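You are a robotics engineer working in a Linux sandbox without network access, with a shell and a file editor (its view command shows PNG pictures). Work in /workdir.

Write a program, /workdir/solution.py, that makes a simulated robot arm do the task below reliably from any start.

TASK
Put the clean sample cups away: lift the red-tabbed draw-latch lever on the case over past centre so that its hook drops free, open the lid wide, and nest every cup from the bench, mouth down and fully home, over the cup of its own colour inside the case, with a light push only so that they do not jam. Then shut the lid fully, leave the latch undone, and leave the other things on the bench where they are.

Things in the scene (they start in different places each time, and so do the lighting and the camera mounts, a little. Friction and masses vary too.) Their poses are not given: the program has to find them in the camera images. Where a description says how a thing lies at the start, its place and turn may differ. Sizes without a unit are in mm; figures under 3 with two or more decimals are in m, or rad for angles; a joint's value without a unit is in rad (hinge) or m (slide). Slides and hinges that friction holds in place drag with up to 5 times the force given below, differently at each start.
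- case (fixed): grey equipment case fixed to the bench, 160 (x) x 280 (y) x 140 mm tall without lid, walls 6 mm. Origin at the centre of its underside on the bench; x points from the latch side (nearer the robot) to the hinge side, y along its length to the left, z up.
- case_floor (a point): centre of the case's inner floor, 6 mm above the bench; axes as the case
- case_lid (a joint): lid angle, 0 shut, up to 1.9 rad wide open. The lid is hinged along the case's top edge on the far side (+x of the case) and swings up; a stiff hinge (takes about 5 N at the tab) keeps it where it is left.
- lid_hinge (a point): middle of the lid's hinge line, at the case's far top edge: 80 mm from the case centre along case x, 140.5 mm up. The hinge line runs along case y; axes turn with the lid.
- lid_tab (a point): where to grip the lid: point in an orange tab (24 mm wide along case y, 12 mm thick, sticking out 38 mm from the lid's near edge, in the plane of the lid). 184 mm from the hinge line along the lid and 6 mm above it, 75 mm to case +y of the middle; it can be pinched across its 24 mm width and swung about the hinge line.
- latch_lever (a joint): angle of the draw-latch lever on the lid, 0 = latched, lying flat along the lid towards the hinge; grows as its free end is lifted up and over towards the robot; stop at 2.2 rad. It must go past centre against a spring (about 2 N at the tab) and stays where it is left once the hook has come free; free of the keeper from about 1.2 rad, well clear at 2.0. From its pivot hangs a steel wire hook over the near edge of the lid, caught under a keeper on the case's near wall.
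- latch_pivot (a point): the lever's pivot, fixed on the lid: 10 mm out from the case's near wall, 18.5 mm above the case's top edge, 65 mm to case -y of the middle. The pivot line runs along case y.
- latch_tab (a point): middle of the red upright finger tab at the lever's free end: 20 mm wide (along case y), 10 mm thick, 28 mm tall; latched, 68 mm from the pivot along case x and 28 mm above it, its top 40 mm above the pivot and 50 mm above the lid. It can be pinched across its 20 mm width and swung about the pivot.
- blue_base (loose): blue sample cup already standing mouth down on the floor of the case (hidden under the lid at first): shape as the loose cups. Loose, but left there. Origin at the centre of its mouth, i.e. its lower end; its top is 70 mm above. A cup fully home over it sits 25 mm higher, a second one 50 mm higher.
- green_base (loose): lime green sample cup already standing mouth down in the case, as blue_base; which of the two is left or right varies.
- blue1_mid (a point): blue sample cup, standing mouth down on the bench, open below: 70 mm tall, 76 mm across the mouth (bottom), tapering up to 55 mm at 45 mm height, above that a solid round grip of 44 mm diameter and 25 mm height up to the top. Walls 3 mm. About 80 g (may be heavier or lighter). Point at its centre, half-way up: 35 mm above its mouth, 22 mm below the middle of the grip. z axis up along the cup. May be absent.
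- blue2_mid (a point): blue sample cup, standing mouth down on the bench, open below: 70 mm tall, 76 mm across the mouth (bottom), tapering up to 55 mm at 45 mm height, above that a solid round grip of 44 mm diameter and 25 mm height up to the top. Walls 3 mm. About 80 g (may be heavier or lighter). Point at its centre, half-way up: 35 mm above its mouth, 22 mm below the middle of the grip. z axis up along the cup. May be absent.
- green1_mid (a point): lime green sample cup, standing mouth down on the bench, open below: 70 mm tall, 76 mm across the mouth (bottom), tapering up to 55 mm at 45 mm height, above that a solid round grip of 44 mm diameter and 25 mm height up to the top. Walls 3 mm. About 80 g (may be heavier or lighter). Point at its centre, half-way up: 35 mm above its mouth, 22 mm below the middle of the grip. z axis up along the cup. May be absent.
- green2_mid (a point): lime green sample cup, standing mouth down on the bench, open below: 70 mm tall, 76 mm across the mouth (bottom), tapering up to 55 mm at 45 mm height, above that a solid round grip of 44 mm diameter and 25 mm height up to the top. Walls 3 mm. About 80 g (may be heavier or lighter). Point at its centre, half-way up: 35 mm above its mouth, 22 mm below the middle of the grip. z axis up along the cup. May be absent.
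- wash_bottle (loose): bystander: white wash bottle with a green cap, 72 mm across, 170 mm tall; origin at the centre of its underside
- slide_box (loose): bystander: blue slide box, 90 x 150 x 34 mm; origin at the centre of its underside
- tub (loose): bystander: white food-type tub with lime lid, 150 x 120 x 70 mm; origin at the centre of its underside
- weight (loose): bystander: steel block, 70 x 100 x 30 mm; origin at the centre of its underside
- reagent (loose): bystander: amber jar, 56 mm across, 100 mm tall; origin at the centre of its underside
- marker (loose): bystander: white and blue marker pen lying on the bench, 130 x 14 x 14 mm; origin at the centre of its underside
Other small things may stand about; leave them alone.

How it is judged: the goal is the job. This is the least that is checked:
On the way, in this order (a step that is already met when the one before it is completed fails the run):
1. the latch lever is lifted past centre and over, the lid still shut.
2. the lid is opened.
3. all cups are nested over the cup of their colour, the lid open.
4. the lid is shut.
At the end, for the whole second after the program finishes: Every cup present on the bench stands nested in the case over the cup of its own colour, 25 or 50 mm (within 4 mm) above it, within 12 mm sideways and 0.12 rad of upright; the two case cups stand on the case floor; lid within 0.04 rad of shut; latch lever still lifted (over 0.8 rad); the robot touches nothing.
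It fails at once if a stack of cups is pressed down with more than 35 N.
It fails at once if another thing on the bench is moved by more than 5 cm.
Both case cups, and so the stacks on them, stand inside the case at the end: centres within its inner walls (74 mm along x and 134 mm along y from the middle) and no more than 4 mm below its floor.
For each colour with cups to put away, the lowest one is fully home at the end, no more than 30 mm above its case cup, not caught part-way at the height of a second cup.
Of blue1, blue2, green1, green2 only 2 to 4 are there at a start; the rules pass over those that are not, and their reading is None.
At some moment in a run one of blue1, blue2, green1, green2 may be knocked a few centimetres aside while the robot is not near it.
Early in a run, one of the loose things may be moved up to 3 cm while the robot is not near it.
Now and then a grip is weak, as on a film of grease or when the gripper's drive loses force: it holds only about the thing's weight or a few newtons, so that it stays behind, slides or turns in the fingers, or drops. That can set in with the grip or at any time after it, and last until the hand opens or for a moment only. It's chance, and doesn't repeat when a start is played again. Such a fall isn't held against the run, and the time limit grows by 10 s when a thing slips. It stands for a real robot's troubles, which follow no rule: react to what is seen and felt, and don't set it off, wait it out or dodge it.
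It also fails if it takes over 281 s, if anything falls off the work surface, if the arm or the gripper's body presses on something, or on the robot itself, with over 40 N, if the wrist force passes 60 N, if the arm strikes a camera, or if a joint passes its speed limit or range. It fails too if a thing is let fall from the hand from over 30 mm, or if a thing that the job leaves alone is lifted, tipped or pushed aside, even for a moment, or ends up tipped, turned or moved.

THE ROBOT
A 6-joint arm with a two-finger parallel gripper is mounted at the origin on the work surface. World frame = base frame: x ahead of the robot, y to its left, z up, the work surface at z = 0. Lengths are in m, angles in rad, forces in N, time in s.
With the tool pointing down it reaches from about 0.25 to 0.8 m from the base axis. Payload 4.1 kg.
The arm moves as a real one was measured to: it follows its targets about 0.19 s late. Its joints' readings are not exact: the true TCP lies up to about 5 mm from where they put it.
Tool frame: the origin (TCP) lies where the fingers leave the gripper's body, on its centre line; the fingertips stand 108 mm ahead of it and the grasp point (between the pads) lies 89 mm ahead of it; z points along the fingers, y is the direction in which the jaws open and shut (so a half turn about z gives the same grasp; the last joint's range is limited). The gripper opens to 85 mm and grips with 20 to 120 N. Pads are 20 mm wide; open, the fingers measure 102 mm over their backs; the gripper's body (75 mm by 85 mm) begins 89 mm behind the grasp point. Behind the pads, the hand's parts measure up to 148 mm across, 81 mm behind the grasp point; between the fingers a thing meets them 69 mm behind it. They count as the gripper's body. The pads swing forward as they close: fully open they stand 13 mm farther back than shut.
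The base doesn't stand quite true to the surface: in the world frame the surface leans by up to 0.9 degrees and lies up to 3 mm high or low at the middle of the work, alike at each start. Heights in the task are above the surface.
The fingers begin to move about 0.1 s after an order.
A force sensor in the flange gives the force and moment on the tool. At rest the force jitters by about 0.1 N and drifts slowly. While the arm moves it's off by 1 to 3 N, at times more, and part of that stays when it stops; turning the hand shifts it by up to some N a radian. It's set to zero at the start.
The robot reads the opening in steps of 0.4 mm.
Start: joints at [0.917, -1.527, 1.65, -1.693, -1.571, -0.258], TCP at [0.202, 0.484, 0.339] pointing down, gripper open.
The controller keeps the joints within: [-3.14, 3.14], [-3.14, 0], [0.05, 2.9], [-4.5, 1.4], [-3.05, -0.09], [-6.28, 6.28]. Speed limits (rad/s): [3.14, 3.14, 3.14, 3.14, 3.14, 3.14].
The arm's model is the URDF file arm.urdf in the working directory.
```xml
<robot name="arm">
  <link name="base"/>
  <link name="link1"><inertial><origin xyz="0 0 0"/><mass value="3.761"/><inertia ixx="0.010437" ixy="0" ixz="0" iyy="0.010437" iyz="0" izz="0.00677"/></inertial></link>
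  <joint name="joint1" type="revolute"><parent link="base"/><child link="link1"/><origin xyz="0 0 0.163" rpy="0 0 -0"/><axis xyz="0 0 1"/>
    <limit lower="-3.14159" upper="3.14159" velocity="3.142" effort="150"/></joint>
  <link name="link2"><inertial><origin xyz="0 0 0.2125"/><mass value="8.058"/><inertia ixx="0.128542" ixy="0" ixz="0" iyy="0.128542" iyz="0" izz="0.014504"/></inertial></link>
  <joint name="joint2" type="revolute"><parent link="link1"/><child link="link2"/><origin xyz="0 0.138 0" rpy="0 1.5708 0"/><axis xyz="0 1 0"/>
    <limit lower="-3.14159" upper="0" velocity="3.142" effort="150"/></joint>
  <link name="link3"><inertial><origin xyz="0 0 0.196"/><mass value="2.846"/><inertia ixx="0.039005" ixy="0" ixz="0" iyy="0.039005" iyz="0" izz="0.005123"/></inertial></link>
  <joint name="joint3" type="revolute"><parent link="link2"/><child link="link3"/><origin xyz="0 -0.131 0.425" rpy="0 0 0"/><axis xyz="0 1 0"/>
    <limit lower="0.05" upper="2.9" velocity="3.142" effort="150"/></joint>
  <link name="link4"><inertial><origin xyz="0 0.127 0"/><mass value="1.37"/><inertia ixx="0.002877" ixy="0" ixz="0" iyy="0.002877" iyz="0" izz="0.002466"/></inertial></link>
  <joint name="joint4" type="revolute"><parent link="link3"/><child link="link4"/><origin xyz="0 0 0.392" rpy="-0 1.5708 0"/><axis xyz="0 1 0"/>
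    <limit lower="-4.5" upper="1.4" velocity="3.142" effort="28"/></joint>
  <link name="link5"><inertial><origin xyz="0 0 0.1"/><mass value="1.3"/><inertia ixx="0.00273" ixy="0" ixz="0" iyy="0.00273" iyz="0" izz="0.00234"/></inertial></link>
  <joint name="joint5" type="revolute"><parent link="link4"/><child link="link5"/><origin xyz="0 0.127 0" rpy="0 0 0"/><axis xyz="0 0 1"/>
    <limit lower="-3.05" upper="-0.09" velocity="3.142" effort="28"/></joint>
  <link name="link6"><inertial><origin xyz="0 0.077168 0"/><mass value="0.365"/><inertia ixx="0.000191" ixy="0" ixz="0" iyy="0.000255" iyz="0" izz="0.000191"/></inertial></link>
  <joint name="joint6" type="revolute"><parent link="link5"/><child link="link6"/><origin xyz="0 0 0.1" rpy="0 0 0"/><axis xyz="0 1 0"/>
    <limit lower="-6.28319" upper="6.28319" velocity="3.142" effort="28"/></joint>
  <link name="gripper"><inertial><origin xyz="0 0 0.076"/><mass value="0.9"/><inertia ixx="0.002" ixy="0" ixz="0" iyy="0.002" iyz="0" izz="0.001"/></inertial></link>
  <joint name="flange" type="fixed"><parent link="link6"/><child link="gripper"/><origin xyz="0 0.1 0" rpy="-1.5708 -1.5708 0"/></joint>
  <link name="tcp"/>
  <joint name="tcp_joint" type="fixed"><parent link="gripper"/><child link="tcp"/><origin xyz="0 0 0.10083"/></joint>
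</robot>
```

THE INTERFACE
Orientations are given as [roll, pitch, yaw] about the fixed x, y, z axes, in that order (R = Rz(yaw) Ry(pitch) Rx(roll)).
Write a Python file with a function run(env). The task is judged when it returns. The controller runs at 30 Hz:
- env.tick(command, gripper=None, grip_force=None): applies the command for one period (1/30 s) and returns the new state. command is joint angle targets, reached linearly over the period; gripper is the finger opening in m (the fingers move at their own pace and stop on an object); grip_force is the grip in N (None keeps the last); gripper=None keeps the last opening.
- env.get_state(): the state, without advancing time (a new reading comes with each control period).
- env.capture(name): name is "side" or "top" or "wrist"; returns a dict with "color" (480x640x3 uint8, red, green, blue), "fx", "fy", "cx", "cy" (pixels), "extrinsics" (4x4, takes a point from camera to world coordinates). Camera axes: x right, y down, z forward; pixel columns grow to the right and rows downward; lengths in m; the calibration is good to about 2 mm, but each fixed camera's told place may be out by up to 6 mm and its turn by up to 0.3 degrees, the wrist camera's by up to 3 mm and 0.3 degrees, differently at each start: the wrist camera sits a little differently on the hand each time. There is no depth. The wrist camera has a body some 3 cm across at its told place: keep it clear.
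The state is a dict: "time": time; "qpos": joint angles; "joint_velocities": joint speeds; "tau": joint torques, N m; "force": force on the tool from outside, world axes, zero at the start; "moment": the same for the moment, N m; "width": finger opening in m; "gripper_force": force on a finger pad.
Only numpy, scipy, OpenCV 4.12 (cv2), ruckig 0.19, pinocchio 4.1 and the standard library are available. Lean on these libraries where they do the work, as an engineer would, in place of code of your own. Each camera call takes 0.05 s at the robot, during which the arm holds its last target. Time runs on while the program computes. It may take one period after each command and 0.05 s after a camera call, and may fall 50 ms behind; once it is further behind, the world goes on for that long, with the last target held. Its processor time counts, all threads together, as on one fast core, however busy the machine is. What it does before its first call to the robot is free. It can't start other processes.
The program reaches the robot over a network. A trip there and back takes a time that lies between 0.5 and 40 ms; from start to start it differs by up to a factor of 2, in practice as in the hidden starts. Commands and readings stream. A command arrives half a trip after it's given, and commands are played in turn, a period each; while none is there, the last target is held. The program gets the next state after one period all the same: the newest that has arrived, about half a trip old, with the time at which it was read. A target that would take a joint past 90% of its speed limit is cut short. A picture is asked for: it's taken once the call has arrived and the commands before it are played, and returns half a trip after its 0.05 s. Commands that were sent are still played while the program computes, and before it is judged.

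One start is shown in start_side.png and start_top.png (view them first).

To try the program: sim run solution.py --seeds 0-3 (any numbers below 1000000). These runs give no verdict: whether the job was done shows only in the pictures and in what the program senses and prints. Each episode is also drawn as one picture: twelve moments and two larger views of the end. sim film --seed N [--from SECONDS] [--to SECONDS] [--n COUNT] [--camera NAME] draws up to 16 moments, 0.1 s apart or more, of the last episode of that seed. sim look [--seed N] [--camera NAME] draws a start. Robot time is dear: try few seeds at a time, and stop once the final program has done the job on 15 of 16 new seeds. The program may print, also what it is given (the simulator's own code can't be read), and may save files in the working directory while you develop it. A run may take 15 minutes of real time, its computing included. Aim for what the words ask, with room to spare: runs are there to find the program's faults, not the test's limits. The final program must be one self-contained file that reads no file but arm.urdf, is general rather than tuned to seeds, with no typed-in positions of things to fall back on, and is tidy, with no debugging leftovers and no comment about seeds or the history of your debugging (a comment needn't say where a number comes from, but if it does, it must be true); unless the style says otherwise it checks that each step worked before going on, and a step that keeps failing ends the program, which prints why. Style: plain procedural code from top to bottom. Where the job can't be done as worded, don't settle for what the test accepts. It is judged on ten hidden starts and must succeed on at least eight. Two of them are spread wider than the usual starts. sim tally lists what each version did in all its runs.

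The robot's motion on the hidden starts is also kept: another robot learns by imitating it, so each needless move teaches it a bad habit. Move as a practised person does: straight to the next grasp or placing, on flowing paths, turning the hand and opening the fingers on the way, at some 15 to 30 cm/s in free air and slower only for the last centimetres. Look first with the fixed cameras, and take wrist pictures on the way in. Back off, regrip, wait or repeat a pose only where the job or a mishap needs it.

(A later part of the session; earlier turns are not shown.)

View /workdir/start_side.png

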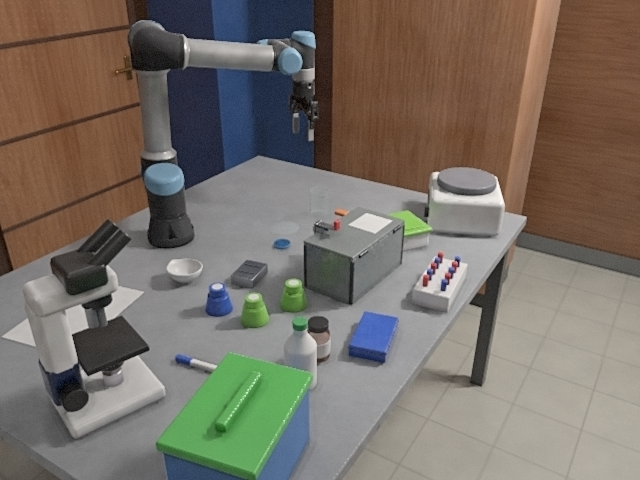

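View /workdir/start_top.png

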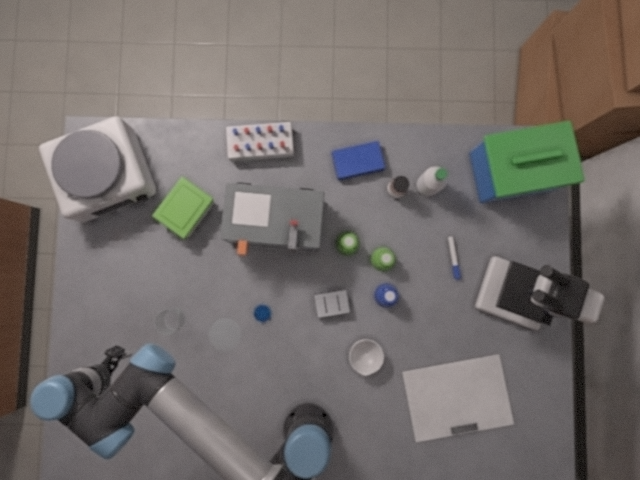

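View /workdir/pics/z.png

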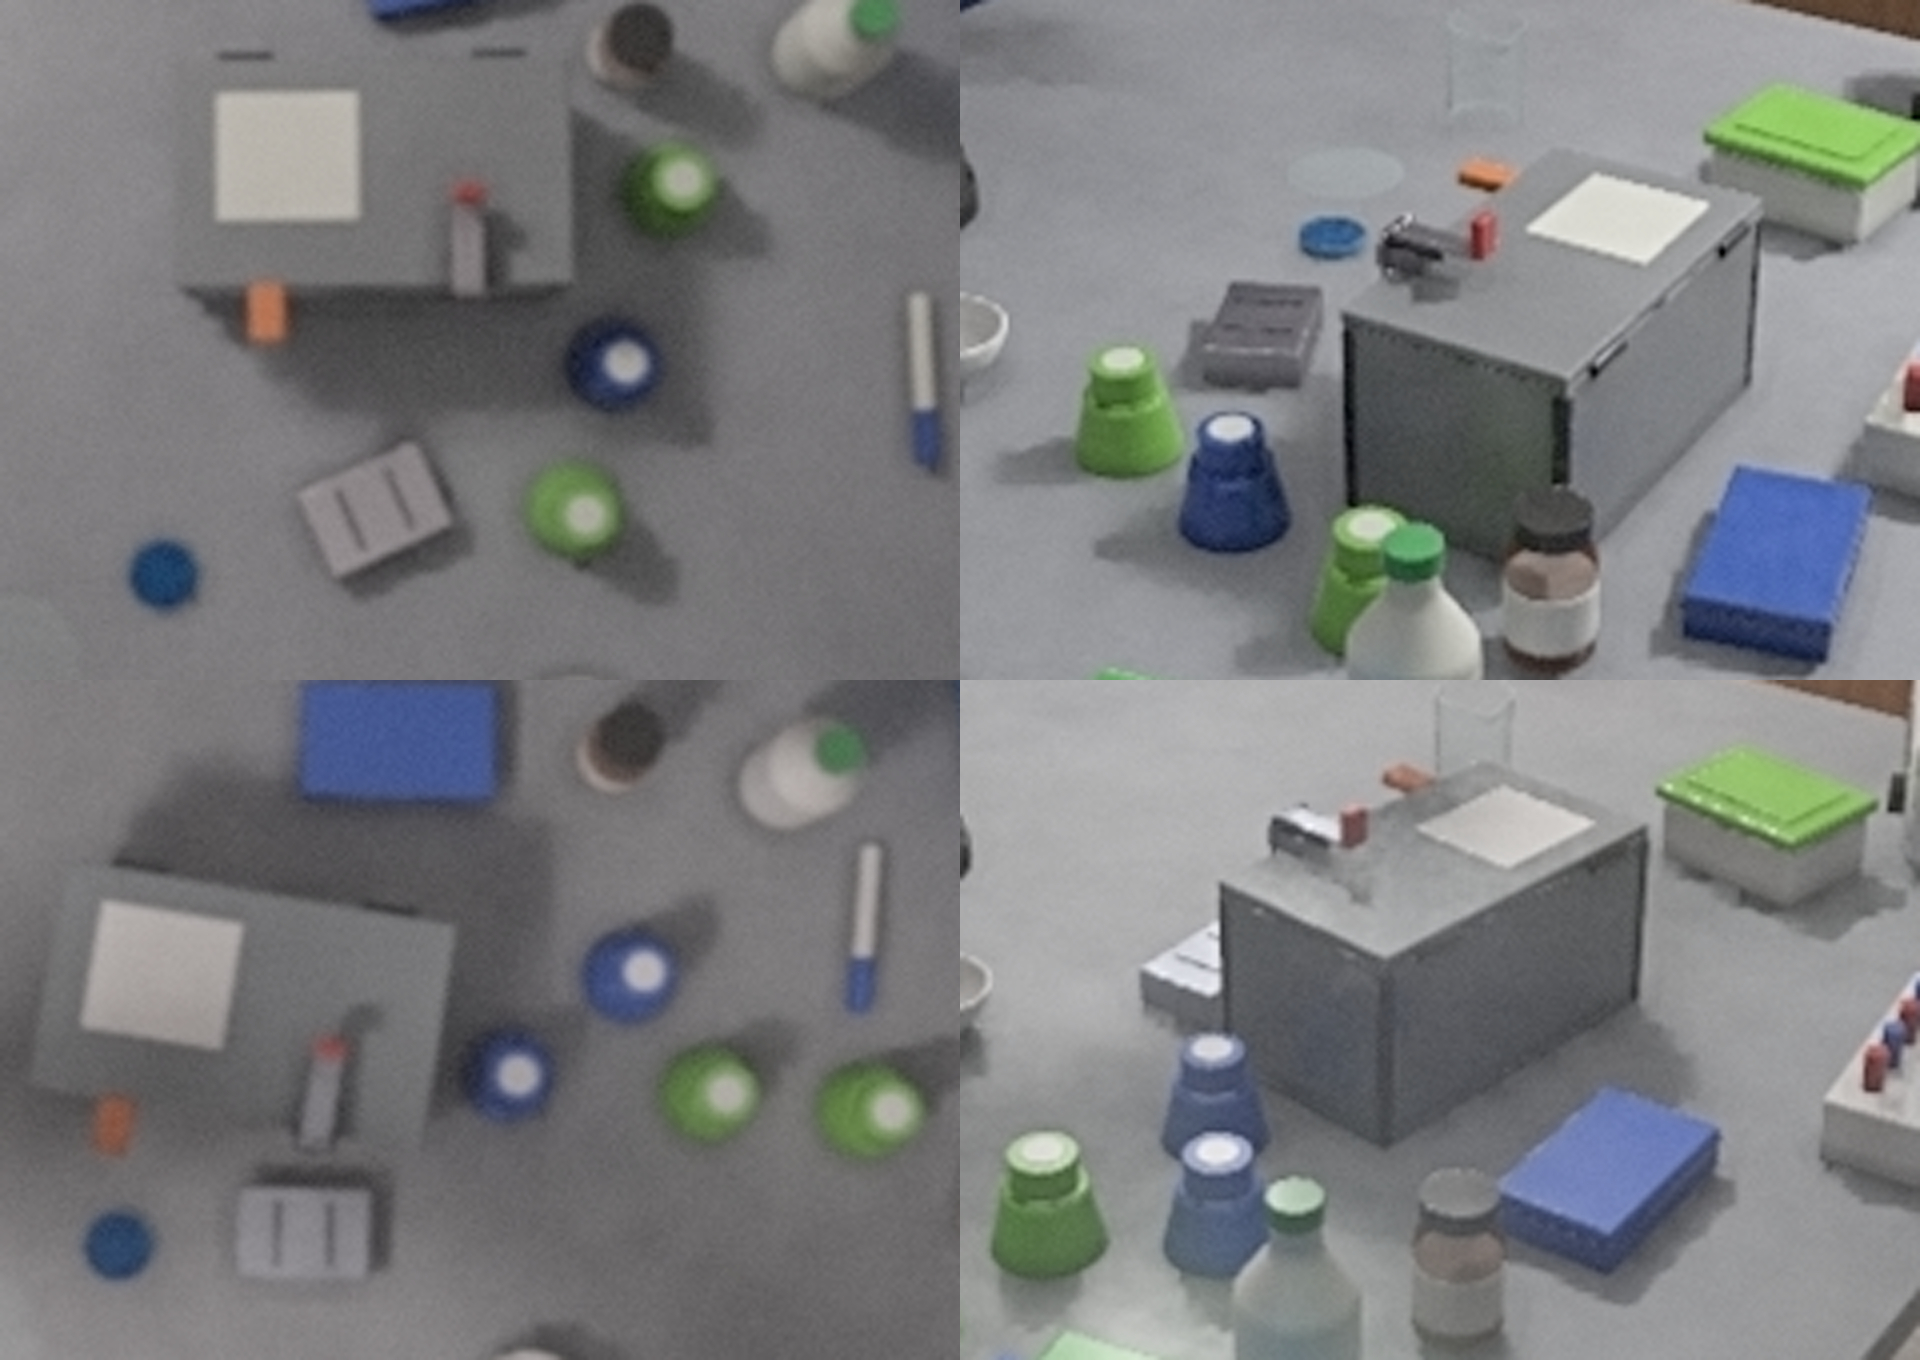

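```bash
cd /workdir; cat > t1.py <<'E'
import pickle,cv2,numpy as np,pinocchio as pin
np.set_printoptions(precision=4,suppress=True,linewidth=160)
m=pin.buildModelFromUrdf('arm.urdf');D=m.createData();f=m.getFrameId('tcp')
def ray(c,uv): 
    T=c['extrinsics'];return T[:3,3],T[:3,:3]@[(uv[0]-c['cx'])/c['fx'],(uv[1]-c['cy'])/c['fy'],1]
def onz(c,uv,z):
    o,d=ray(c,uv);return o+d*(z-o[2])/d[2]
W=[]
for s in range(24):
    d=pickle.load(open('data/s%d.pkl'%s,'rb'))
    pin.framesForwardKinematics(m,D,d['state']['qpos']);T=D.oMf[f].homogeneous
    if s<2: print(T,'\n',np.linalg.inv(T)@d['wrist']['extrinsics'])
    c=d['top'];h=cv2.cvtColor(cv2.GaussianBlur(c['color'],(3,3),0),cv2.COLOR_RGB2HSV)
    k=(((h[...,0]<20)|(h[...,0]>170))&(h[...,1]>80)&(h[...,2]>60)).astype(np.uint8)
    n,l,st,ce=cv2.connectedComponentsWithStats(k)
    out=[]
    for i in range(1,n):
        p=onz(c,ce[i],.17)
        if st[i,4]<300 and .2<p[0]<.72 and -.3<p[1]<.5: 
            px=h[l==i];out.append((p[:2].round(3),int(st[i,4]),np.median((px[:,0].astype(int)+90)%180-90),np.median(px[:,1]),np.median(px[:,2])))
    print(s,*[' '.join(map(str,o)) for o in out],sep=' | ')
    W.append(d['wrist']['color'][260:400,180:560,::-1])
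cv2.imwrite('pics/z.png',np.vstack([np.hstack(W[i*4:i*4+4]) for i in range(6)]))
E
python3 t1.py
```

View /workdir/pics/z.png

```text
[[ 0.3855  0.9227 -0.0001  0.2024]
 [ 0.9227 -0.3855 -0.0001  0.4844]
 [-0.0001 -0.     -1.      0.3388]
 [ 0.      0.      0.      1.    ]] 
 [[ 0.0002 -0.9669 -0.2551  0.0765]
 [ 1.      0.0003  0.     -0.0175]
 [ 0.0001 -0.2551  0.9669 -0.0813]
 [ 0.      0.      0.      1.    ]]
0 | [0.543 0.106] 15 0.0 91.0 149.0 | [0.492 0.254] 115 10.0 110.0 191.0
[[ 0.3855  0.9227 -0.0001  0.2024]
 [ 0.9227 -0.3855 -0.0001  0.4844]
 [-0.0001 -0.     -1.      0.3388]
 [ 0.      0.      0.      1.    ]] 
 [[ 0.0002 -0.9669 -0.2551  0.0765]
 [ 1.      0.0002  0.     -0.0175]
 [ 0.0001 -0.2551  0.9669 -0.0813]
 [ 0.      0.      0.      1.    ]]
1 | [ 0.596 -0.012] 17 0.0 90.0 164.0 | [0.491 0.111] 122 9.0 113.0 146.5
2 | [0.599 0.063] 6 -1.0 85.0 123.5 | [0.541 0.21 ] 124 10.0 110.0 176.0
3 | [ 0.622 -0.074] 18 0.0 93.0 121.5 | [0.535 0.063] 157 9.0 114.0 159.0
4 | [0.506 0.1  ] 17 -1.0 91.0 139.0 | [0.451 0.244] 139 8.0 116.0 130.0
5 | [0.584 0.081] 16 -1.0 88.5 137.5 | [0.517 0.225] 118 8.0 108.5 177.5
6 | [0.571 0.137] 10 -1.0 84.0 132.5 | [0.497 0.273] 108 10.0 112.5 148.5
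7 | [0.568 0.143] 17 -1.0 91.0 129.0 | [0.502 0.283] 165 9.0 114.0 160.0
8 | [0.477 0.166] 19 -1.0 93.0 125.0 | [0.424 0.309] 130 10.0 115.0 161.0
9 | [0.621 0.061] 8 0.5 86.5 129.5 | [0.524 0.188] 132 9.0 111.0 181.5
10 | [ 0.496 -0.007] 5 -1.0 86.0 124.0 | [0.439 0.141] 101 7.0 105.0 126.0
11 | [0.588 0.065] 14 1.0 87.5 132.5 | [0.532 0.211] 122 9.0 117.0 176.0
12 | [0.447 0.196] 11 0.0 86.0 114.0 | [0.389 0.335] 169 10.0 115.0 146.0
13 | [0.562 0.085] 1 0.0 82.0 127.0 | [0.495 0.228] 90 9.0 102.0 166.0
14 | [0.503 0.084] 24 -1.0 94.0 130.5 | [0.405 0.206] 190 9.0 118.0 136.0
15 | [0.59 0.09] 1 1.0 83.0 142.0 | [0.533 0.236] 161 8.0 108.0 158.0
16 | [0.571 0.071] 14 0.0 89.5 127.5 | [0.499 0.209] 130 8.0 115.0 156.0
17 | [0.555 0.043] 7 -1.0 86.0 139.0 | [0.483 0.185] 96 7.0 106.0 176.0
18 | [0.576 0.126] 11 -1.0 86.0 136.0 | [0.519 0.27 ] 113 9.0 116.0 139.0
19 | [0.554 0.112] 5 1.0 83.0 120.0 | [0.5   0.255] 133 8.0 110.0 146.0
20 | [0.526 0.061] 20 -2.0 88.5 128.0 | [0.445 0.195] 126 9.0 113.0 168.5
21 | [0.479 0.151] 4 -0.5 81.5 124.5 | [0.426 0.296] 149 9.0 106.0 150.0
22 | [0.482 0.151] 10 -1.0 87.5 138.0 | [0.395 0.279] 189 10.0 115.0 160.0
23 | [0.547 0.124] 8 -1.0 86.0 122.0 | [0.49  0.269] 165 8.0 113.0 150.0
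```

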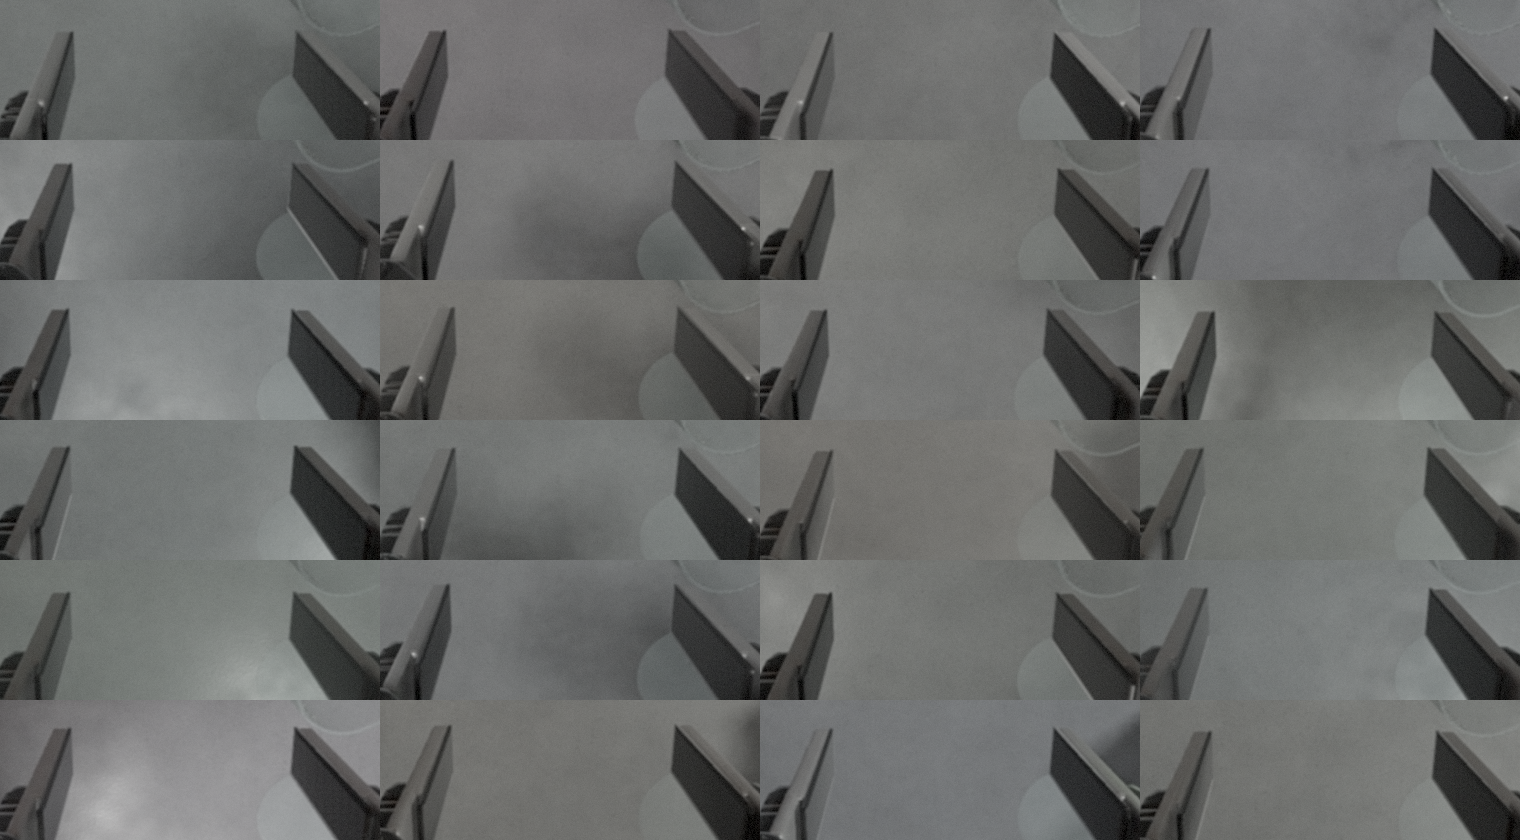

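```bash
cd /workdir; cat > core.py <<'E'
import cv2
import numpy as np
import pinocchio as pin
from scipy.optimize import least_squares
from scipy.spatial.transform import Rotation
DT=1/30
PINCH=0.097
MODEL=pin.buildModelFromUrdf('arm.urdf');DATA=MODEL.createData();TCP=MODEL.getFrameId('tcp')
def rot_z(a): return pin.rpy.rpyToMatrix(0.,0.,float(a))
def hand_axes(pose): return pin.rpy.rpyToMatrix(np.pi,-float(pose[4]),float(pose[3]))
def fk(q):
    pin.framesForwardKinematics(MODEL,DATA,q);return DATA.oMf[TCP].homogeneous
def pose_of(q):
    T=fk(q);yaw=np.arctan2(T[0,1],-T[1,1])
    return np.array([*(T[:3,3]+PINCH*T[:3,2]),yaw,np.arctan2(T[2,0],-T[2,2])])
def ik(pose,q):
    R=hand_axes(pose);goal=pin.SE3(R,pose[:3]-PINCH*R[:,2]);q=q.copy()
    for _ in range(30):
        J=pin.computeFrameJacobian(MODEL,DATA,q,TCP)
        e=pin.log6(pin.updateFramePlacement(MODEL,DATA,TCP).actInv(goal)).vector
        if np.abs(e).max()<1e-5: return q
        d=np.linalg.solve(J.T@J+1e-6*np.eye(6),J.T@e);q+=d/max(1,np.abs(d).max()/.4)
    return None
def onz(c,uv,z):
    T=c['extrinsics'];o=T[:3,3];d=T[:3,:3]@[(uv[0]-c['cx'])/c['fx'],(uv[1]-c['cy'])/c['fy'],1];return o+d*(z-o[2])/d[2]
def rough(c):
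    h=cv2.cvtColor(cv2.GaussianBlur(c['color'],(3,3),0),cv2.COLOR_RGB2HSV)
    k=(((h[...,0]<20)|(h[...,0]>170))&(h[...,1]>75)&(h[...,2]>60)).astype(np.uint8)
    n,l,st,ce=cv2.connectedComponentsWithStats(k);o=[]
    for i in range(1,n):
        p=onz(c,ce[i],.17)
        if st[i,4]<300 and .2<p[0]<.72 and -.3<p[1]<.5:o.append(i)
    o.sort(key=lambda i:-st[i,4])
    a=onz(c,ce[o[0]],.15);b=onz(c,ce[o[1]],.195)
    yaw=np.arctan2(*(b-a)[1::-1])-np.arctan2(-140,77)
    p=a-rot_z(yaw)@[-.099,.075,.15];return p,yaw
E
cat > ex1.py <<'E'
exec(open('core.py').read())
import pickle
def run(env):
    L=[];top=env.capture('top');L+=[top,env.capture('wrist')];s=env.get_state();S={'q':s['qpos'],'p':pose_of(s['qpos'])}
    c,yaw=rough(top);print(c,yaw)
    def go(p,T,g=None,wait=10):
        p=np.array(p);p0=S['p'];n=int(T*30)
        for i in range(n+wait):
            t=min(1,(i+1)/n);S['p']=p0+(p-p0)*(t*t*(3-2*t));S['q']=ik(S['p'],S['q']);env.tick(S['q'],g)
    def P(x,y,z,t=0,dy=0): return [*(c+rot_z(yaw)@[x,y,z]),yaw+dy,t]
    def snap():
        w=env.capture('wrist');w['state']=env.get_state();L.append(w)
    go(P(-.06,0,.29),2);snap()
    go(P(-.04,-.04,.26),1);snap()
    go(P(-.022,-.065,.225),1,.045);snap()
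    go(P(-.13,-.065,.22,.7),1.5,.02);snap()
    go(P(-.1,-.065,.25,0),1.,0.);snap()
    go([.5,-.25,.22,yaw,0],1.5,.085);snap()
    pickle.dump(L,open('data/e%08d.pkl'%(abs(top['extrinsics'][0,3])*1e8),'wb'))
E
sim run ex1.py --seeds 0,10; python3 - <<'E'
import pickle,cv2,numpy as np,glob
R=[]
for f in sorted(glob.glob('data/e*.pkl')):
    L=[x['color'][:,:,::-1] for x in pickle.load(open(f,'rb'))[2:]]
    R+=[np.hstack(L[:3]),np.hstack(L[3:])]
cv2.imwrite('pics/z.png',np.vstack(R))
E
```

View /workdir/pics/z.png

```text
seed 0: stopped at 0.11 s: the program stopped with an error, or used up its computing time (0.11 s)
  peaks (forces smoothed over 0.04 s; joint_speed as a share of its limit): {'wrist_N': 0.01, 'joint_speed': 0.0}
  printed:
    Traceback (most recent call last):
      File "/workdir/ex1.py", line 13, in run
        go(P(-.06,0,.29),2);snap()
        ~~^^^^^^^^^^^^^^^^^
      File "/workdir/ex1.py", line 9, in go
        t=min(1,(i+1)/n);S['p']=p0+(p-p0)*(t*t*(3-2*t));S['q']=ik(S['p'],S['q']);env.tick(S['q'],g)
                                                                                 ~~~~~~~~^^^^^^^^^^
    ValueError: expected 6 finite numbers
    [ 5.74867925e-01  1.64431440e-01 -8.32667268e-17] -0.19706350211910761
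seed 10: stopped at 0.12 s: the program stopped with an error, or used up its computing time (0.12 s)
  peaks (forces smoothed over 0.04 s; joint_speed as a share of its limit): {'wrist_N': 0.01, 'joint_speed': 0.0}
  printed:
    Traceback (most recent call last):
      File "/workdir/ex1.py", line 13, in run
        go(P(-.06,0,.29),2);snap()
        ~~^^^^^^^^^^^^^^^^^
      File "/workdir/ex1.py", line 9, in go
        t=min(1,(i+1)/n);S['p']=p0+(p-p0)*(t*t*(3-2*t));S['q']=ik(S['p'],S['q']);env.tick(S['q'],g)
                                                                                 ~~~~~~~~^^^^^^^^^^
    ValueError: expected 6 finite numbers
    [ 5.26054558e-01  5.45972808e-02 -8.32667268e-17] -0.14208661610111273
2 run
Traceback (most recent call last):
  File "<stdin>", line 6, in <module>
ValueError: need at least one array to concatenate
```

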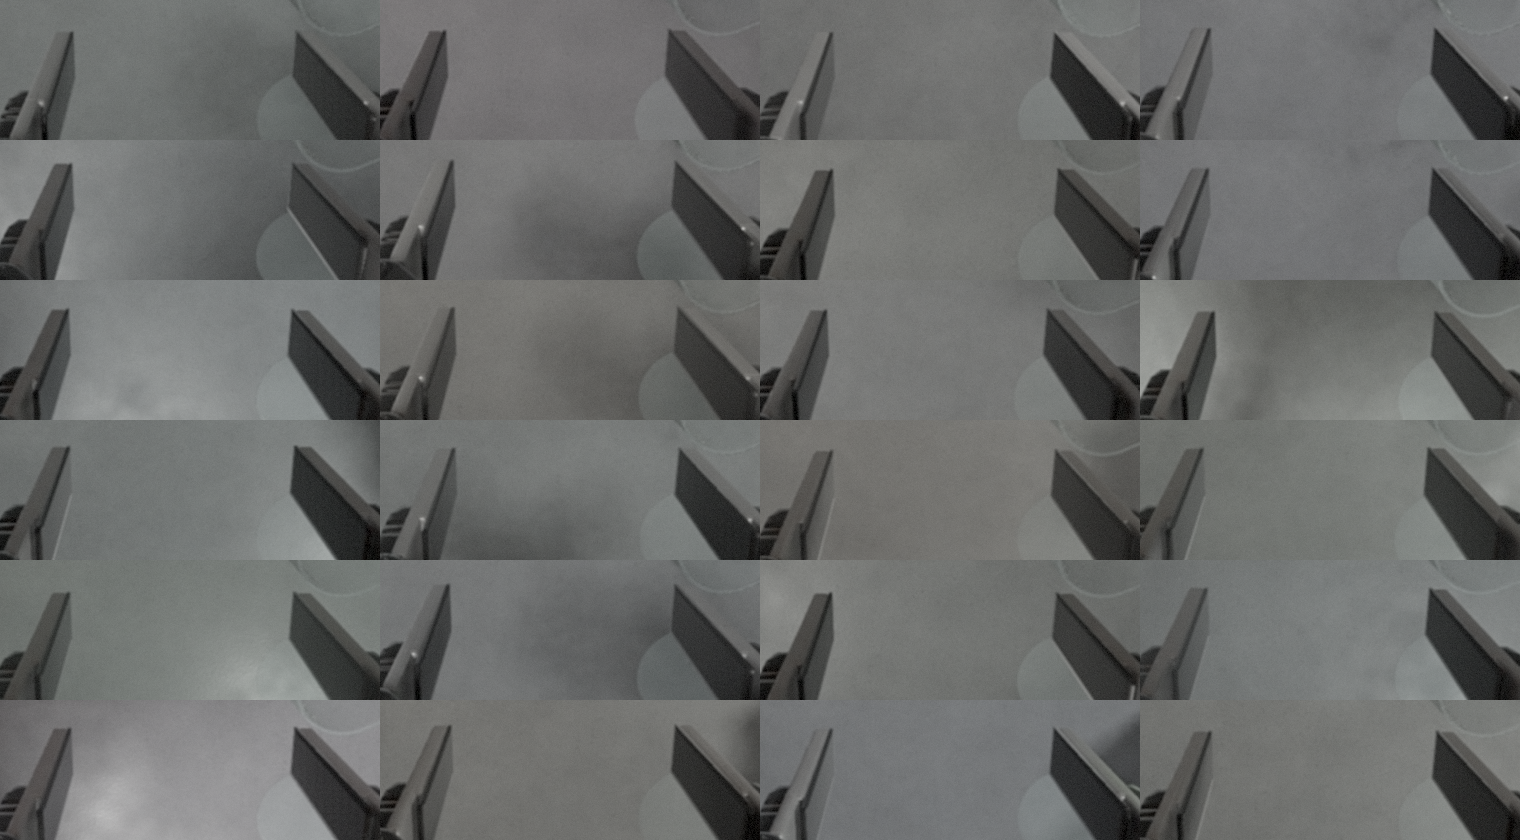

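```bash
cd /workdir; python3 - <<'E'
s=open('core.py').read()
s=s.replace("""        e=pin.log6(pin.updateFramePlacement(MODEL,DATA,TCP).actInv(goal)).vector""","""        e=pin.log6(pin.SE3(fk(q)).actInv(goal)).vector""")
open('core.py','w').write(s)
exec(s)
q=np.array([0.917, -1.527, 1.65, -1.693, -1.571, -0.258]);p=pose_of(q);print(p,ik(p+.01,q))
E
sim run ex1.py --seeds 0,10; python3 - <<'E'
import pickle,cv2,numpy as np,glob
R=[]
for f in sorted(glob.glob('data/e*.pkl')):
    L=[x['color'][:,:,::-1] for x in pickle.load(open(f,'rb'))[2:]]
    R+=[np.hstack(L[:3]),np.hstack(L[3:])]
cv2.imwrite('pics/z.png',np.vstack(R))
E
```

View /workdir/pics/z.png

```text
[ 2.02289876e-01  4.84232759e-01  2.41586187e-01  1.17500375e+00
 -8.29040019e-04] [ 0.91190656 -1.50481597  1.60332484 -1.67814264 -1.56831928 -0.2730826 ]
seed 0: ran (11.77 s)
  peaks (forces smoothed over 0.04 s; joint_speed as a share of its limit): {'wrist_N': 0.98, 'joint_speed': 0.45}
  printed:
    [ 5.74867925e-01  1.64431440e-01 -8.32667268e-17] -0.19706350211910761
seed 10: ran (11.77 s)
  peaks (forces smoothed over 0.04 s; joint_speed as a share of its limit): {'wrist_N': 0.78, 'joint_speed': 0.35}
  printed:
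    [ 5.26054558e-01  5.45972808e-02 -8.32667268e-17] -0.14208661610111273
seed 0 drawn, picture: /workdir/pics/film_30_0.png
seed 10 drawn, picture: /workdir/pics/film_30_10.png
2 run
```

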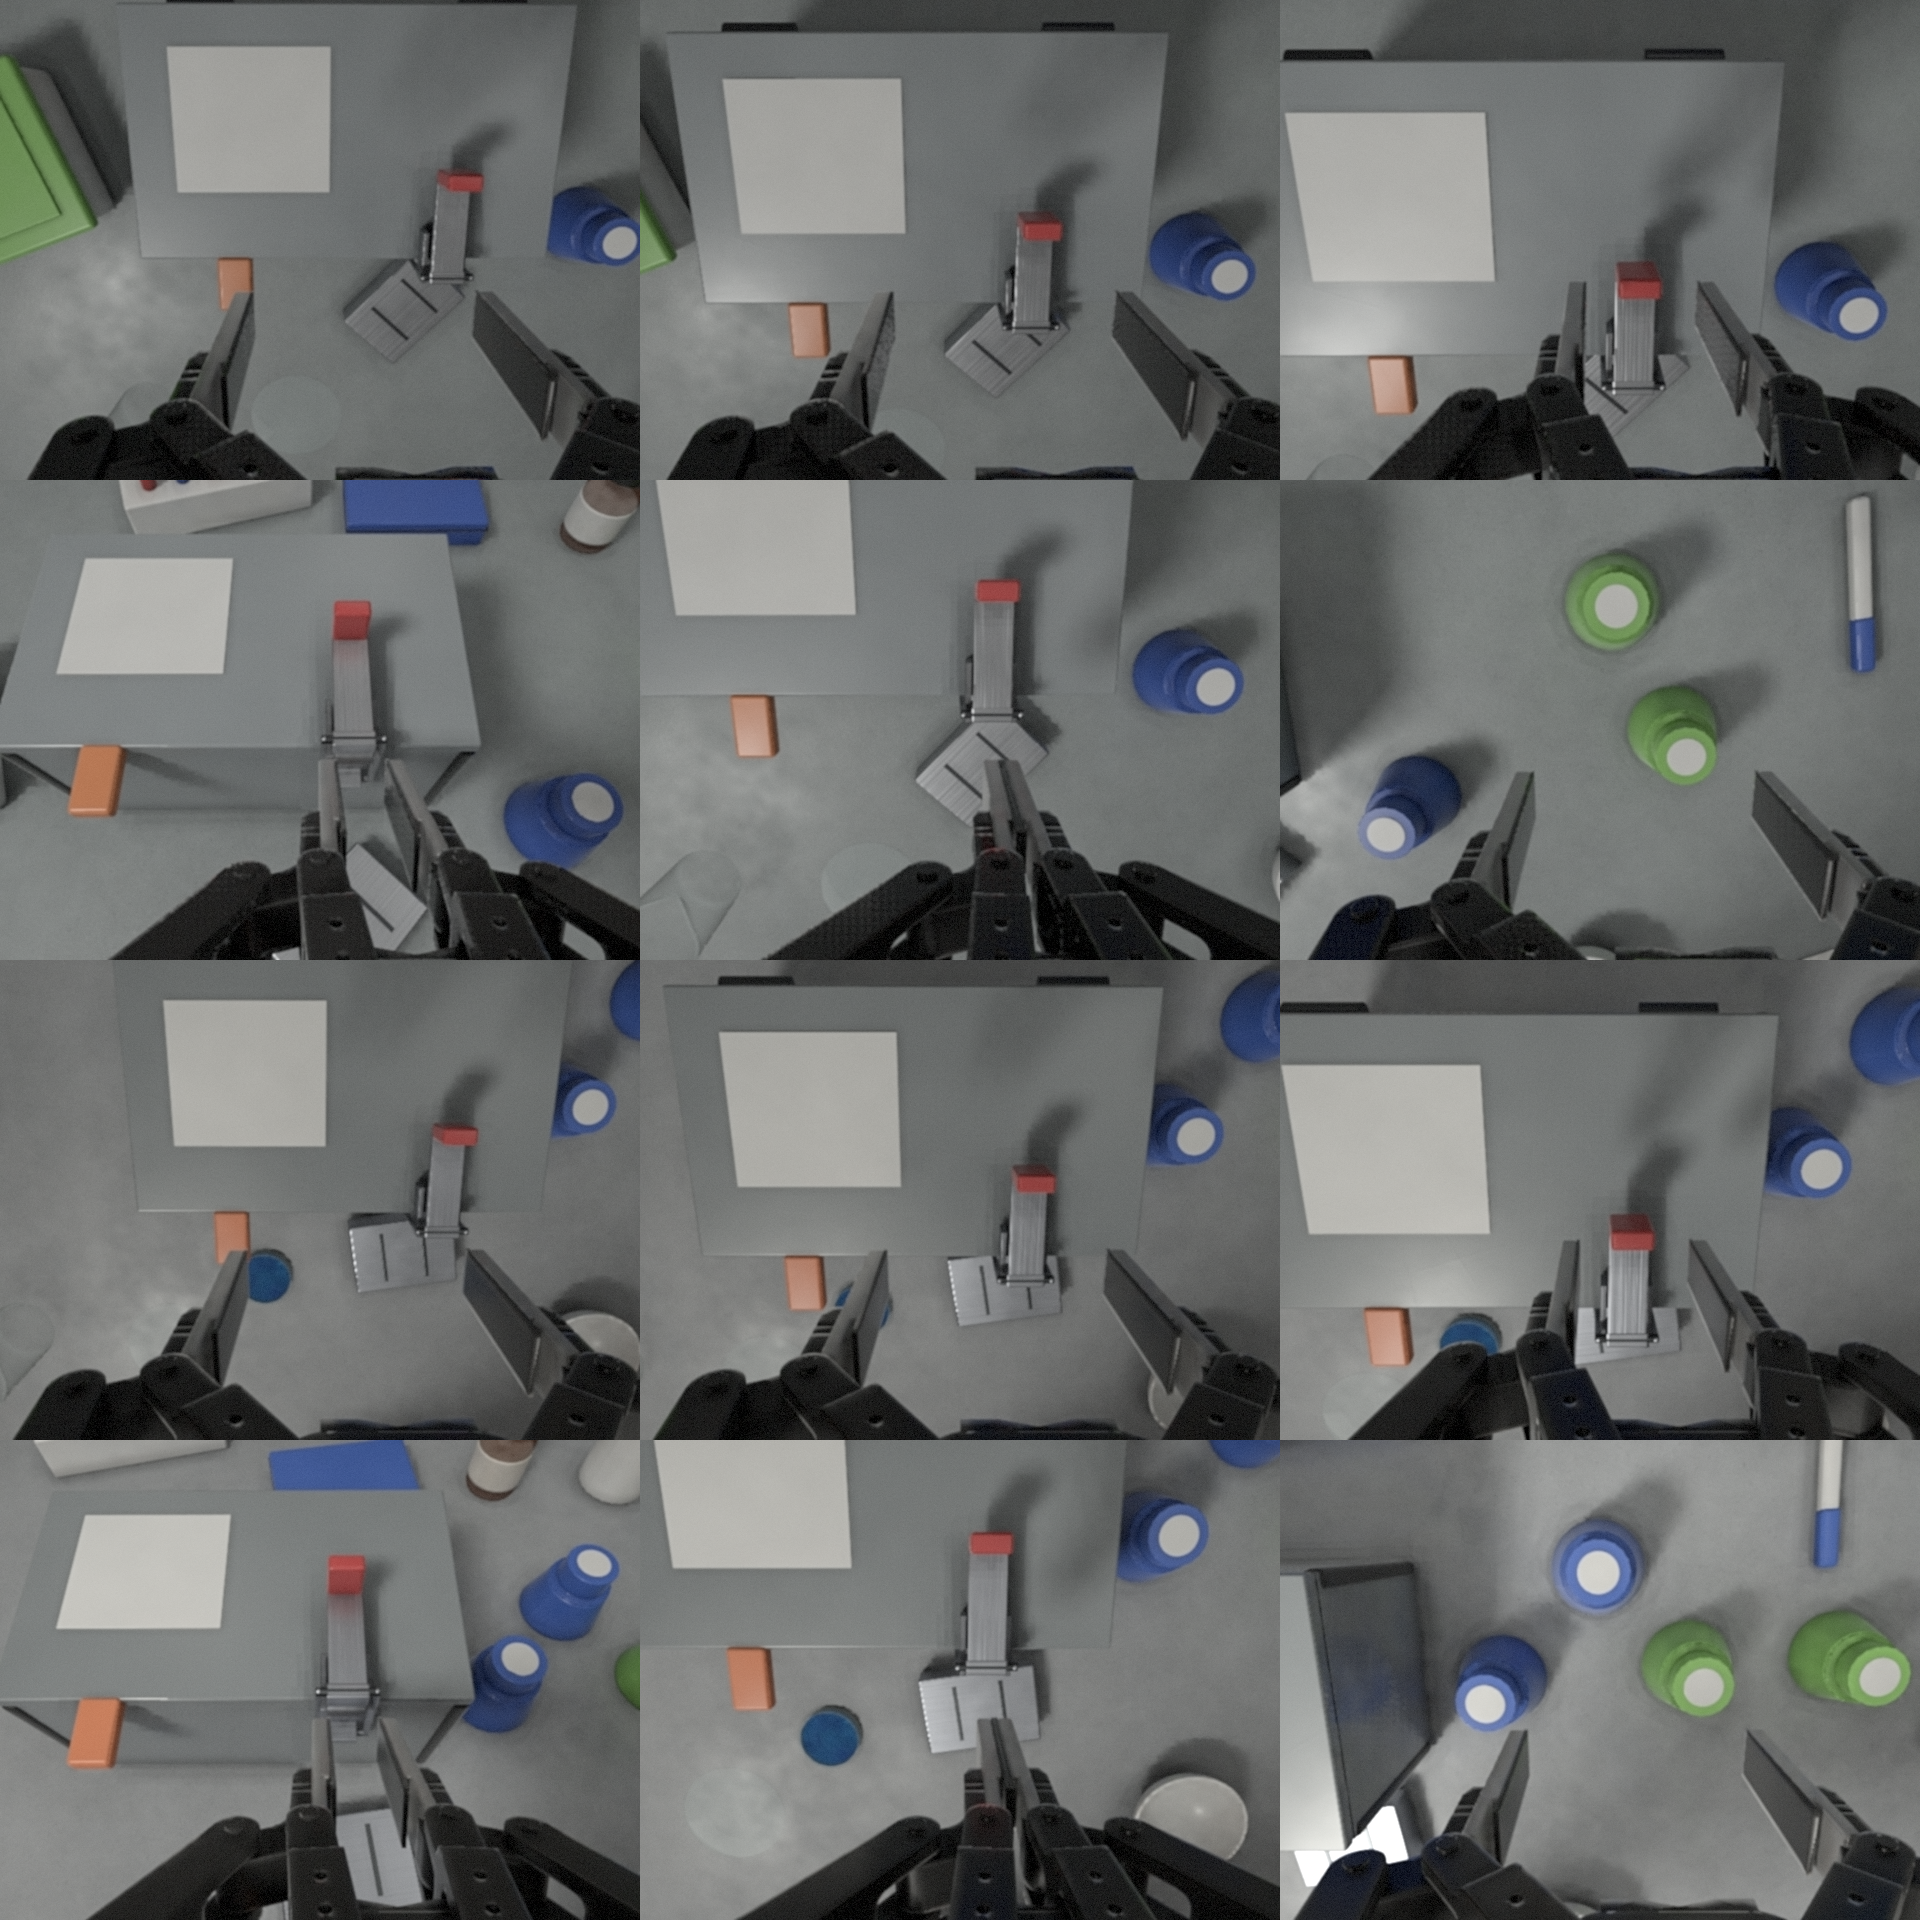

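```bash
cd /workdir; cat > t2.py <<'E'
exec(open('core.py').read())
import pickle,glob
np.set_printoptions(precision=4,suppress=True,linewidth=160)
def project(c,P):
    T=c['extrinsics'];p=(np.asarray(P)-T[:3,3])@T[:3,:3]
    return p[...,:2]/p[...,2:]*[c['fx'],c['fy']]+[c['cx'],c['cy']]
D=[pickle.load(open('data/s%d.pkl'%s,'rb')) for s in range(24)]
T=np.linalg.inv(fk(D[0]['state']['qpos']))@D[0]['wrist']['extrinsics']
R=[]
for d in D[:4]:
    c=dict(d['wrist']);c['extrinsics']=T
    im=cv2.resize(c['color'][270:460,200:560,::-1],None,fx=2.5,fy=2.5,interpolation=cv2.INTER_CUBIC)
    for sy in(-1,1):
        P=[[.011,sy*.0426,.0945],[-.011,sy*.0426,.0945],[-.011,sy*.0426,.057],[.011,sy*.0426,.057]]
        uv=(project(c,P)-[200,270]+.5)*2.5
        for p in uv: cv2.circle(im,tuple(int(x) for x in p),2,(0,0,255),-1)
    R.append(im)
cv2.imwrite('pics/z.png',np.vstack([np.hstack(R[:2]),np.hstack(R[2:])]))
for f in sorted(glob.glob('data/e*.pkl')):
  for w in pickle.load(open(f,'rb'))[2:]:
    s=w['state'];print(s['width'],s['force'],(np.linalg.inv(fk(s['qpos']))@w['extrinsics'])[:3,3])
E
python3 t2.py
```

View /workdir/pics/z.png

```text
0.085278 [ 3.3024 -4.2806 -0.6113] [ 0.0763 -0.0176 -0.0813]
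0.085278 [ 3.5325 -4.2172 -0.2456] [ 0.0765 -0.0175 -0.0814]
0.045018 [ 3.2357 -4.5352  0.5276] [ 0.0765 -0.0175 -0.0814]
0.020130000000000002 [ 3.0284 -3.9575  3.0905] [ 0.0767 -0.0175 -0.0812]
0.0 [ 3.509  -4.3761 -0.6528] [ 0.0763 -0.0174 -0.0814]
0.084912 [ 3.9599 -3.4646 -0.1571] [ 0.0764 -0.0177 -0.0813]
0.085278 [ 1.0605  1.5984 -0.0306] [ 0.0764 -0.0177 -0.0813]
0.085278 [1.2323 1.2819 0.2488] [ 0.0765 -0.0175 -0.0814]
0.045018 [0.5747 1.1972 0.1549] [ 0.0765 -0.0175 -0.0814]
0.020130000000000002 [ 2.4163  0.8319 -0.1001] [ 0.0767 -0.0174 -0.0813]
0.0 [ 0.4705  1.1734 -0.1469] [ 0.0763 -0.0174 -0.0814]
0.084912 [ 0.5171  1.6155 -0.0658] [ 0.0764 -0.0176 -0.0813]
```

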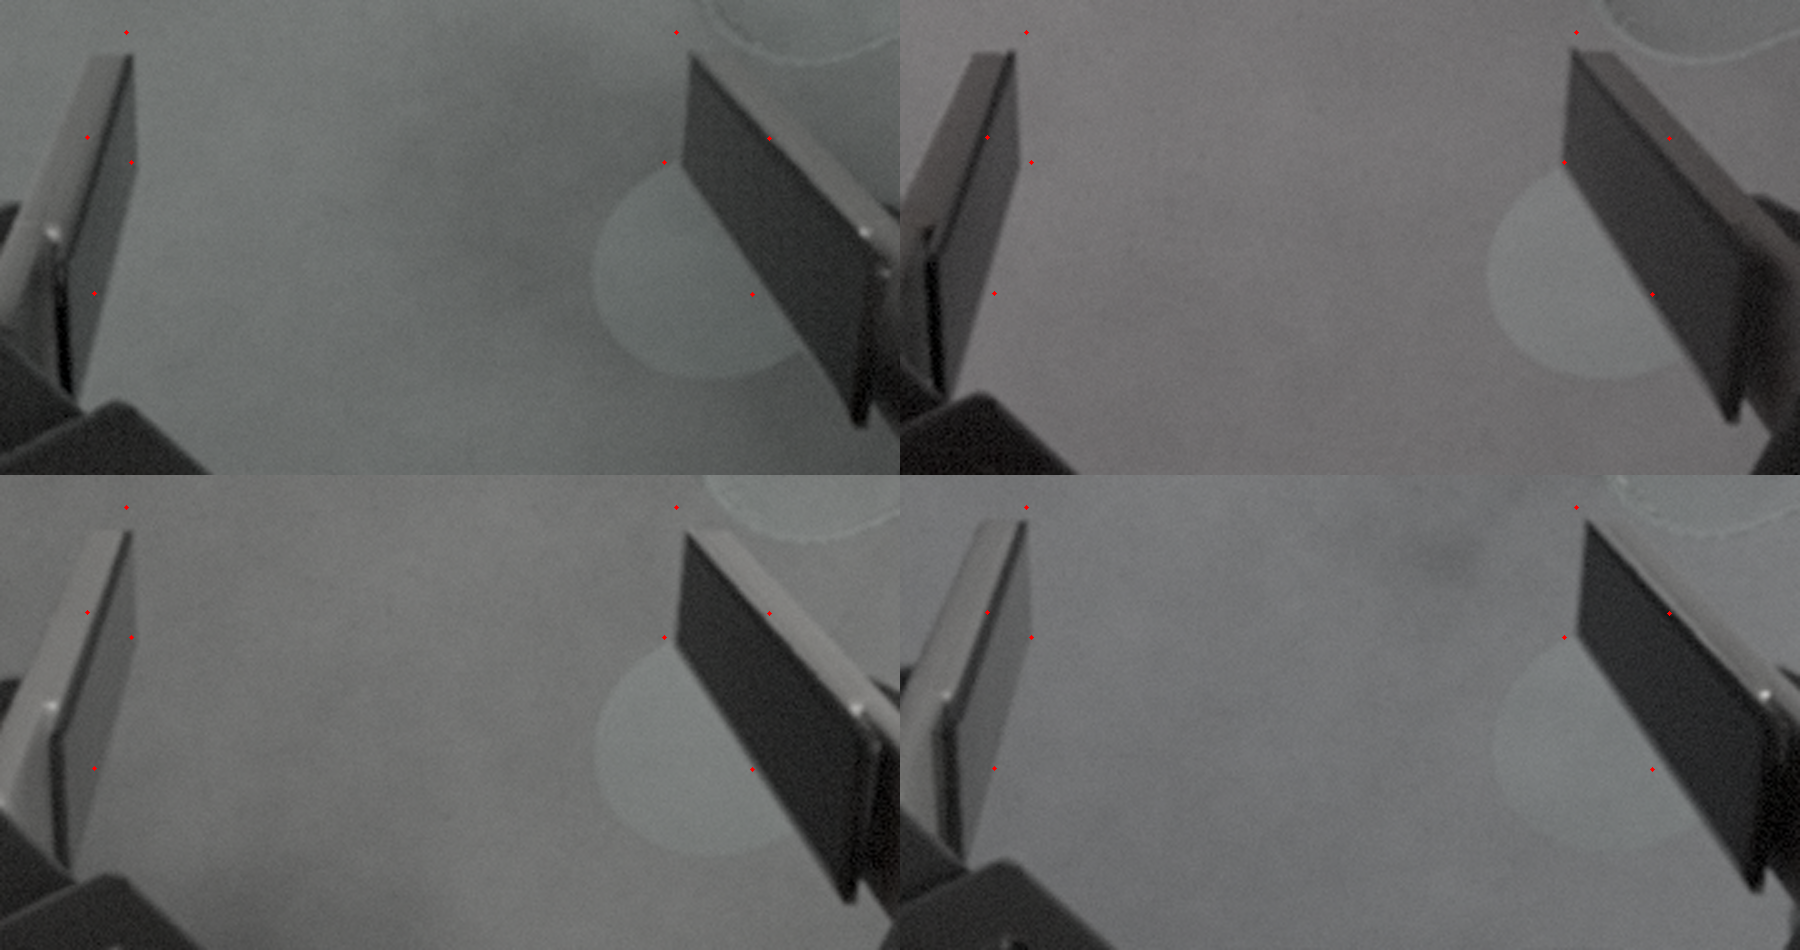

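```bash
cd /workdir; cat > t3.py <<'E'
exec(open('core.py').read())
import pickle,glob,time
np.set_printoptions(precision=4,suppress=True,linewidth=160)
def project(c,P):
    T=c['extrinsics'];p=(np.asarray(P)-T[:3,3])@T[:3,:3]
    return p[...,:2]/p[...,2:]*[c['fx'],c['fy']]+[c['cx'],c['cy']]
D=[pickle.load(open('data/s%d.pkl'%s,'rb')) for s in range(24)]
T=np.linalg.inv(fk(D[0]['state']['qpos']))@D[0]['wrist']['extrinsics']
def cal(c,hx,zt,hy):
    g=cv2.GaussianBlur(np.log(c['color'].mean(2,dtype=np.float32)+10),(0,0),1.)
    gx=cv2.Sobel(g,-1,1,0)/8;gy=cv2.Sobel(g,-1,0,1)/8
    ax=np.arange(-.0045,.00451,.0003);S=np.stack(np.meshgrid(ax,ax,ax[::2],indexing='ij'),-1).reshape(-1,3)
    sc=0
    for sy in(-1,1):
        C=np.array([[hx,sy*hy,zt],[-hx,sy*hy,zt],[-hx,sy*hy,zt-.03]])
        for a,b in((C[0],C[1]),(C[1],C[2])):
            P=np.linspace(a,b,14)[1:-1];e=np.diff(project(c,[a,b]),axis=0)[0];n=-sy*np.array([e[1],-e[0]])/np.hypot(*e)
            uv=project(c,P[None]-S[:,None]).astype(np.float32)
            sc=sc+np.clip(cv2.remap(gx*float(n[0])+gy*float(n[1]),uv,None,cv2.INTER_LINEAR),-.1,.1).mean(1)
    return S[sc.argmax()],sc.max()
hx,zt,hy=.0095,.092,.0426
for it in range(3):
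    O=[]
    for d in D:
        c=dict(d['wrist']);c['extrinsics']=T;t=time.time()
        s,v=cal(c,hx,zt,hy);O.append([*s*1000,v,time.time()-t])
    O=np.array(O);print(hx,zt,O.mean(0),O.std(0))
    hx+=O[:,0].mean()/1000;zt-=O[:,2].mean()/1000
print(O)
E
python3 t3.py
```

```text
0.0095 0.092 [-0.8625 -0.475   0.5     0.3557  0.1581] [1.1269 1.1054 1.3379 0.0422 0.019 ]
0.0086375 0.0915 [-0.1375 -0.5125  0.25    0.3535  0.1874] [1.1747 1.0937 1.3739 0.0443 0.0231]
0.008499999999999999 0.09125 [ 0.05  -0.55  -0.275  0.353  0.168] [1.1446 1.118  1.4122 0.0448 0.0178]
[[ 1.8    -1.5     0.3     0.3896  0.1799]
 [ 0.6     1.2    -0.3     0.4     0.1406]
 [ 1.8    -1.2    -0.9     0.3077  0.1404]
 [-0.3    -0.6    -0.3     0.3037  0.1386]
 [-1.5    -0.9    -3.3     0.3849  0.1301]
 [-2.1    -1.5    -1.5     0.3997  0.1353]
 [-0.6    -1.8     1.5     0.4     0.1417]
 [-0.      0.3     0.3     0.3166  0.1776]
 [-0.      0.3    -0.3     0.4     0.1824]
 [-0.     -1.8     0.3     0.3932  0.1802]
 [ 0.9     1.2    -2.7     0.4     0.1854]
 [ 1.5    -1.8    -3.3     0.4     0.1791]
 [-1.8    -0.3     1.5     0.3085  0.1836]
 [-0.3    -2.4     1.5     0.3301  0.1755]
 [ 0.9    -0.9    -0.9     0.2944  0.1808]
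 [-0.3     2.4     0.3     0.3076  0.1757]
 [ 1.8    -0.     -0.3     0.34    0.1765]
 [-1.5    -0.6     0.9     0.3988  0.176 ]
 [ 0.9    -1.2     0.3     0.4     0.176 ]
 [-0.      0.9    -1.5     0.304   0.1767]
 [ 0.6    -0.6    -0.3     0.3862  0.177 ]
 [-1.8    -0.9     0.9     0.3247  0.1751]
 [-0.     -0.9    -0.9     0.2741  0.1741]
 [ 0.6    -0.6     2.1     0.3077  0.1742]]
```

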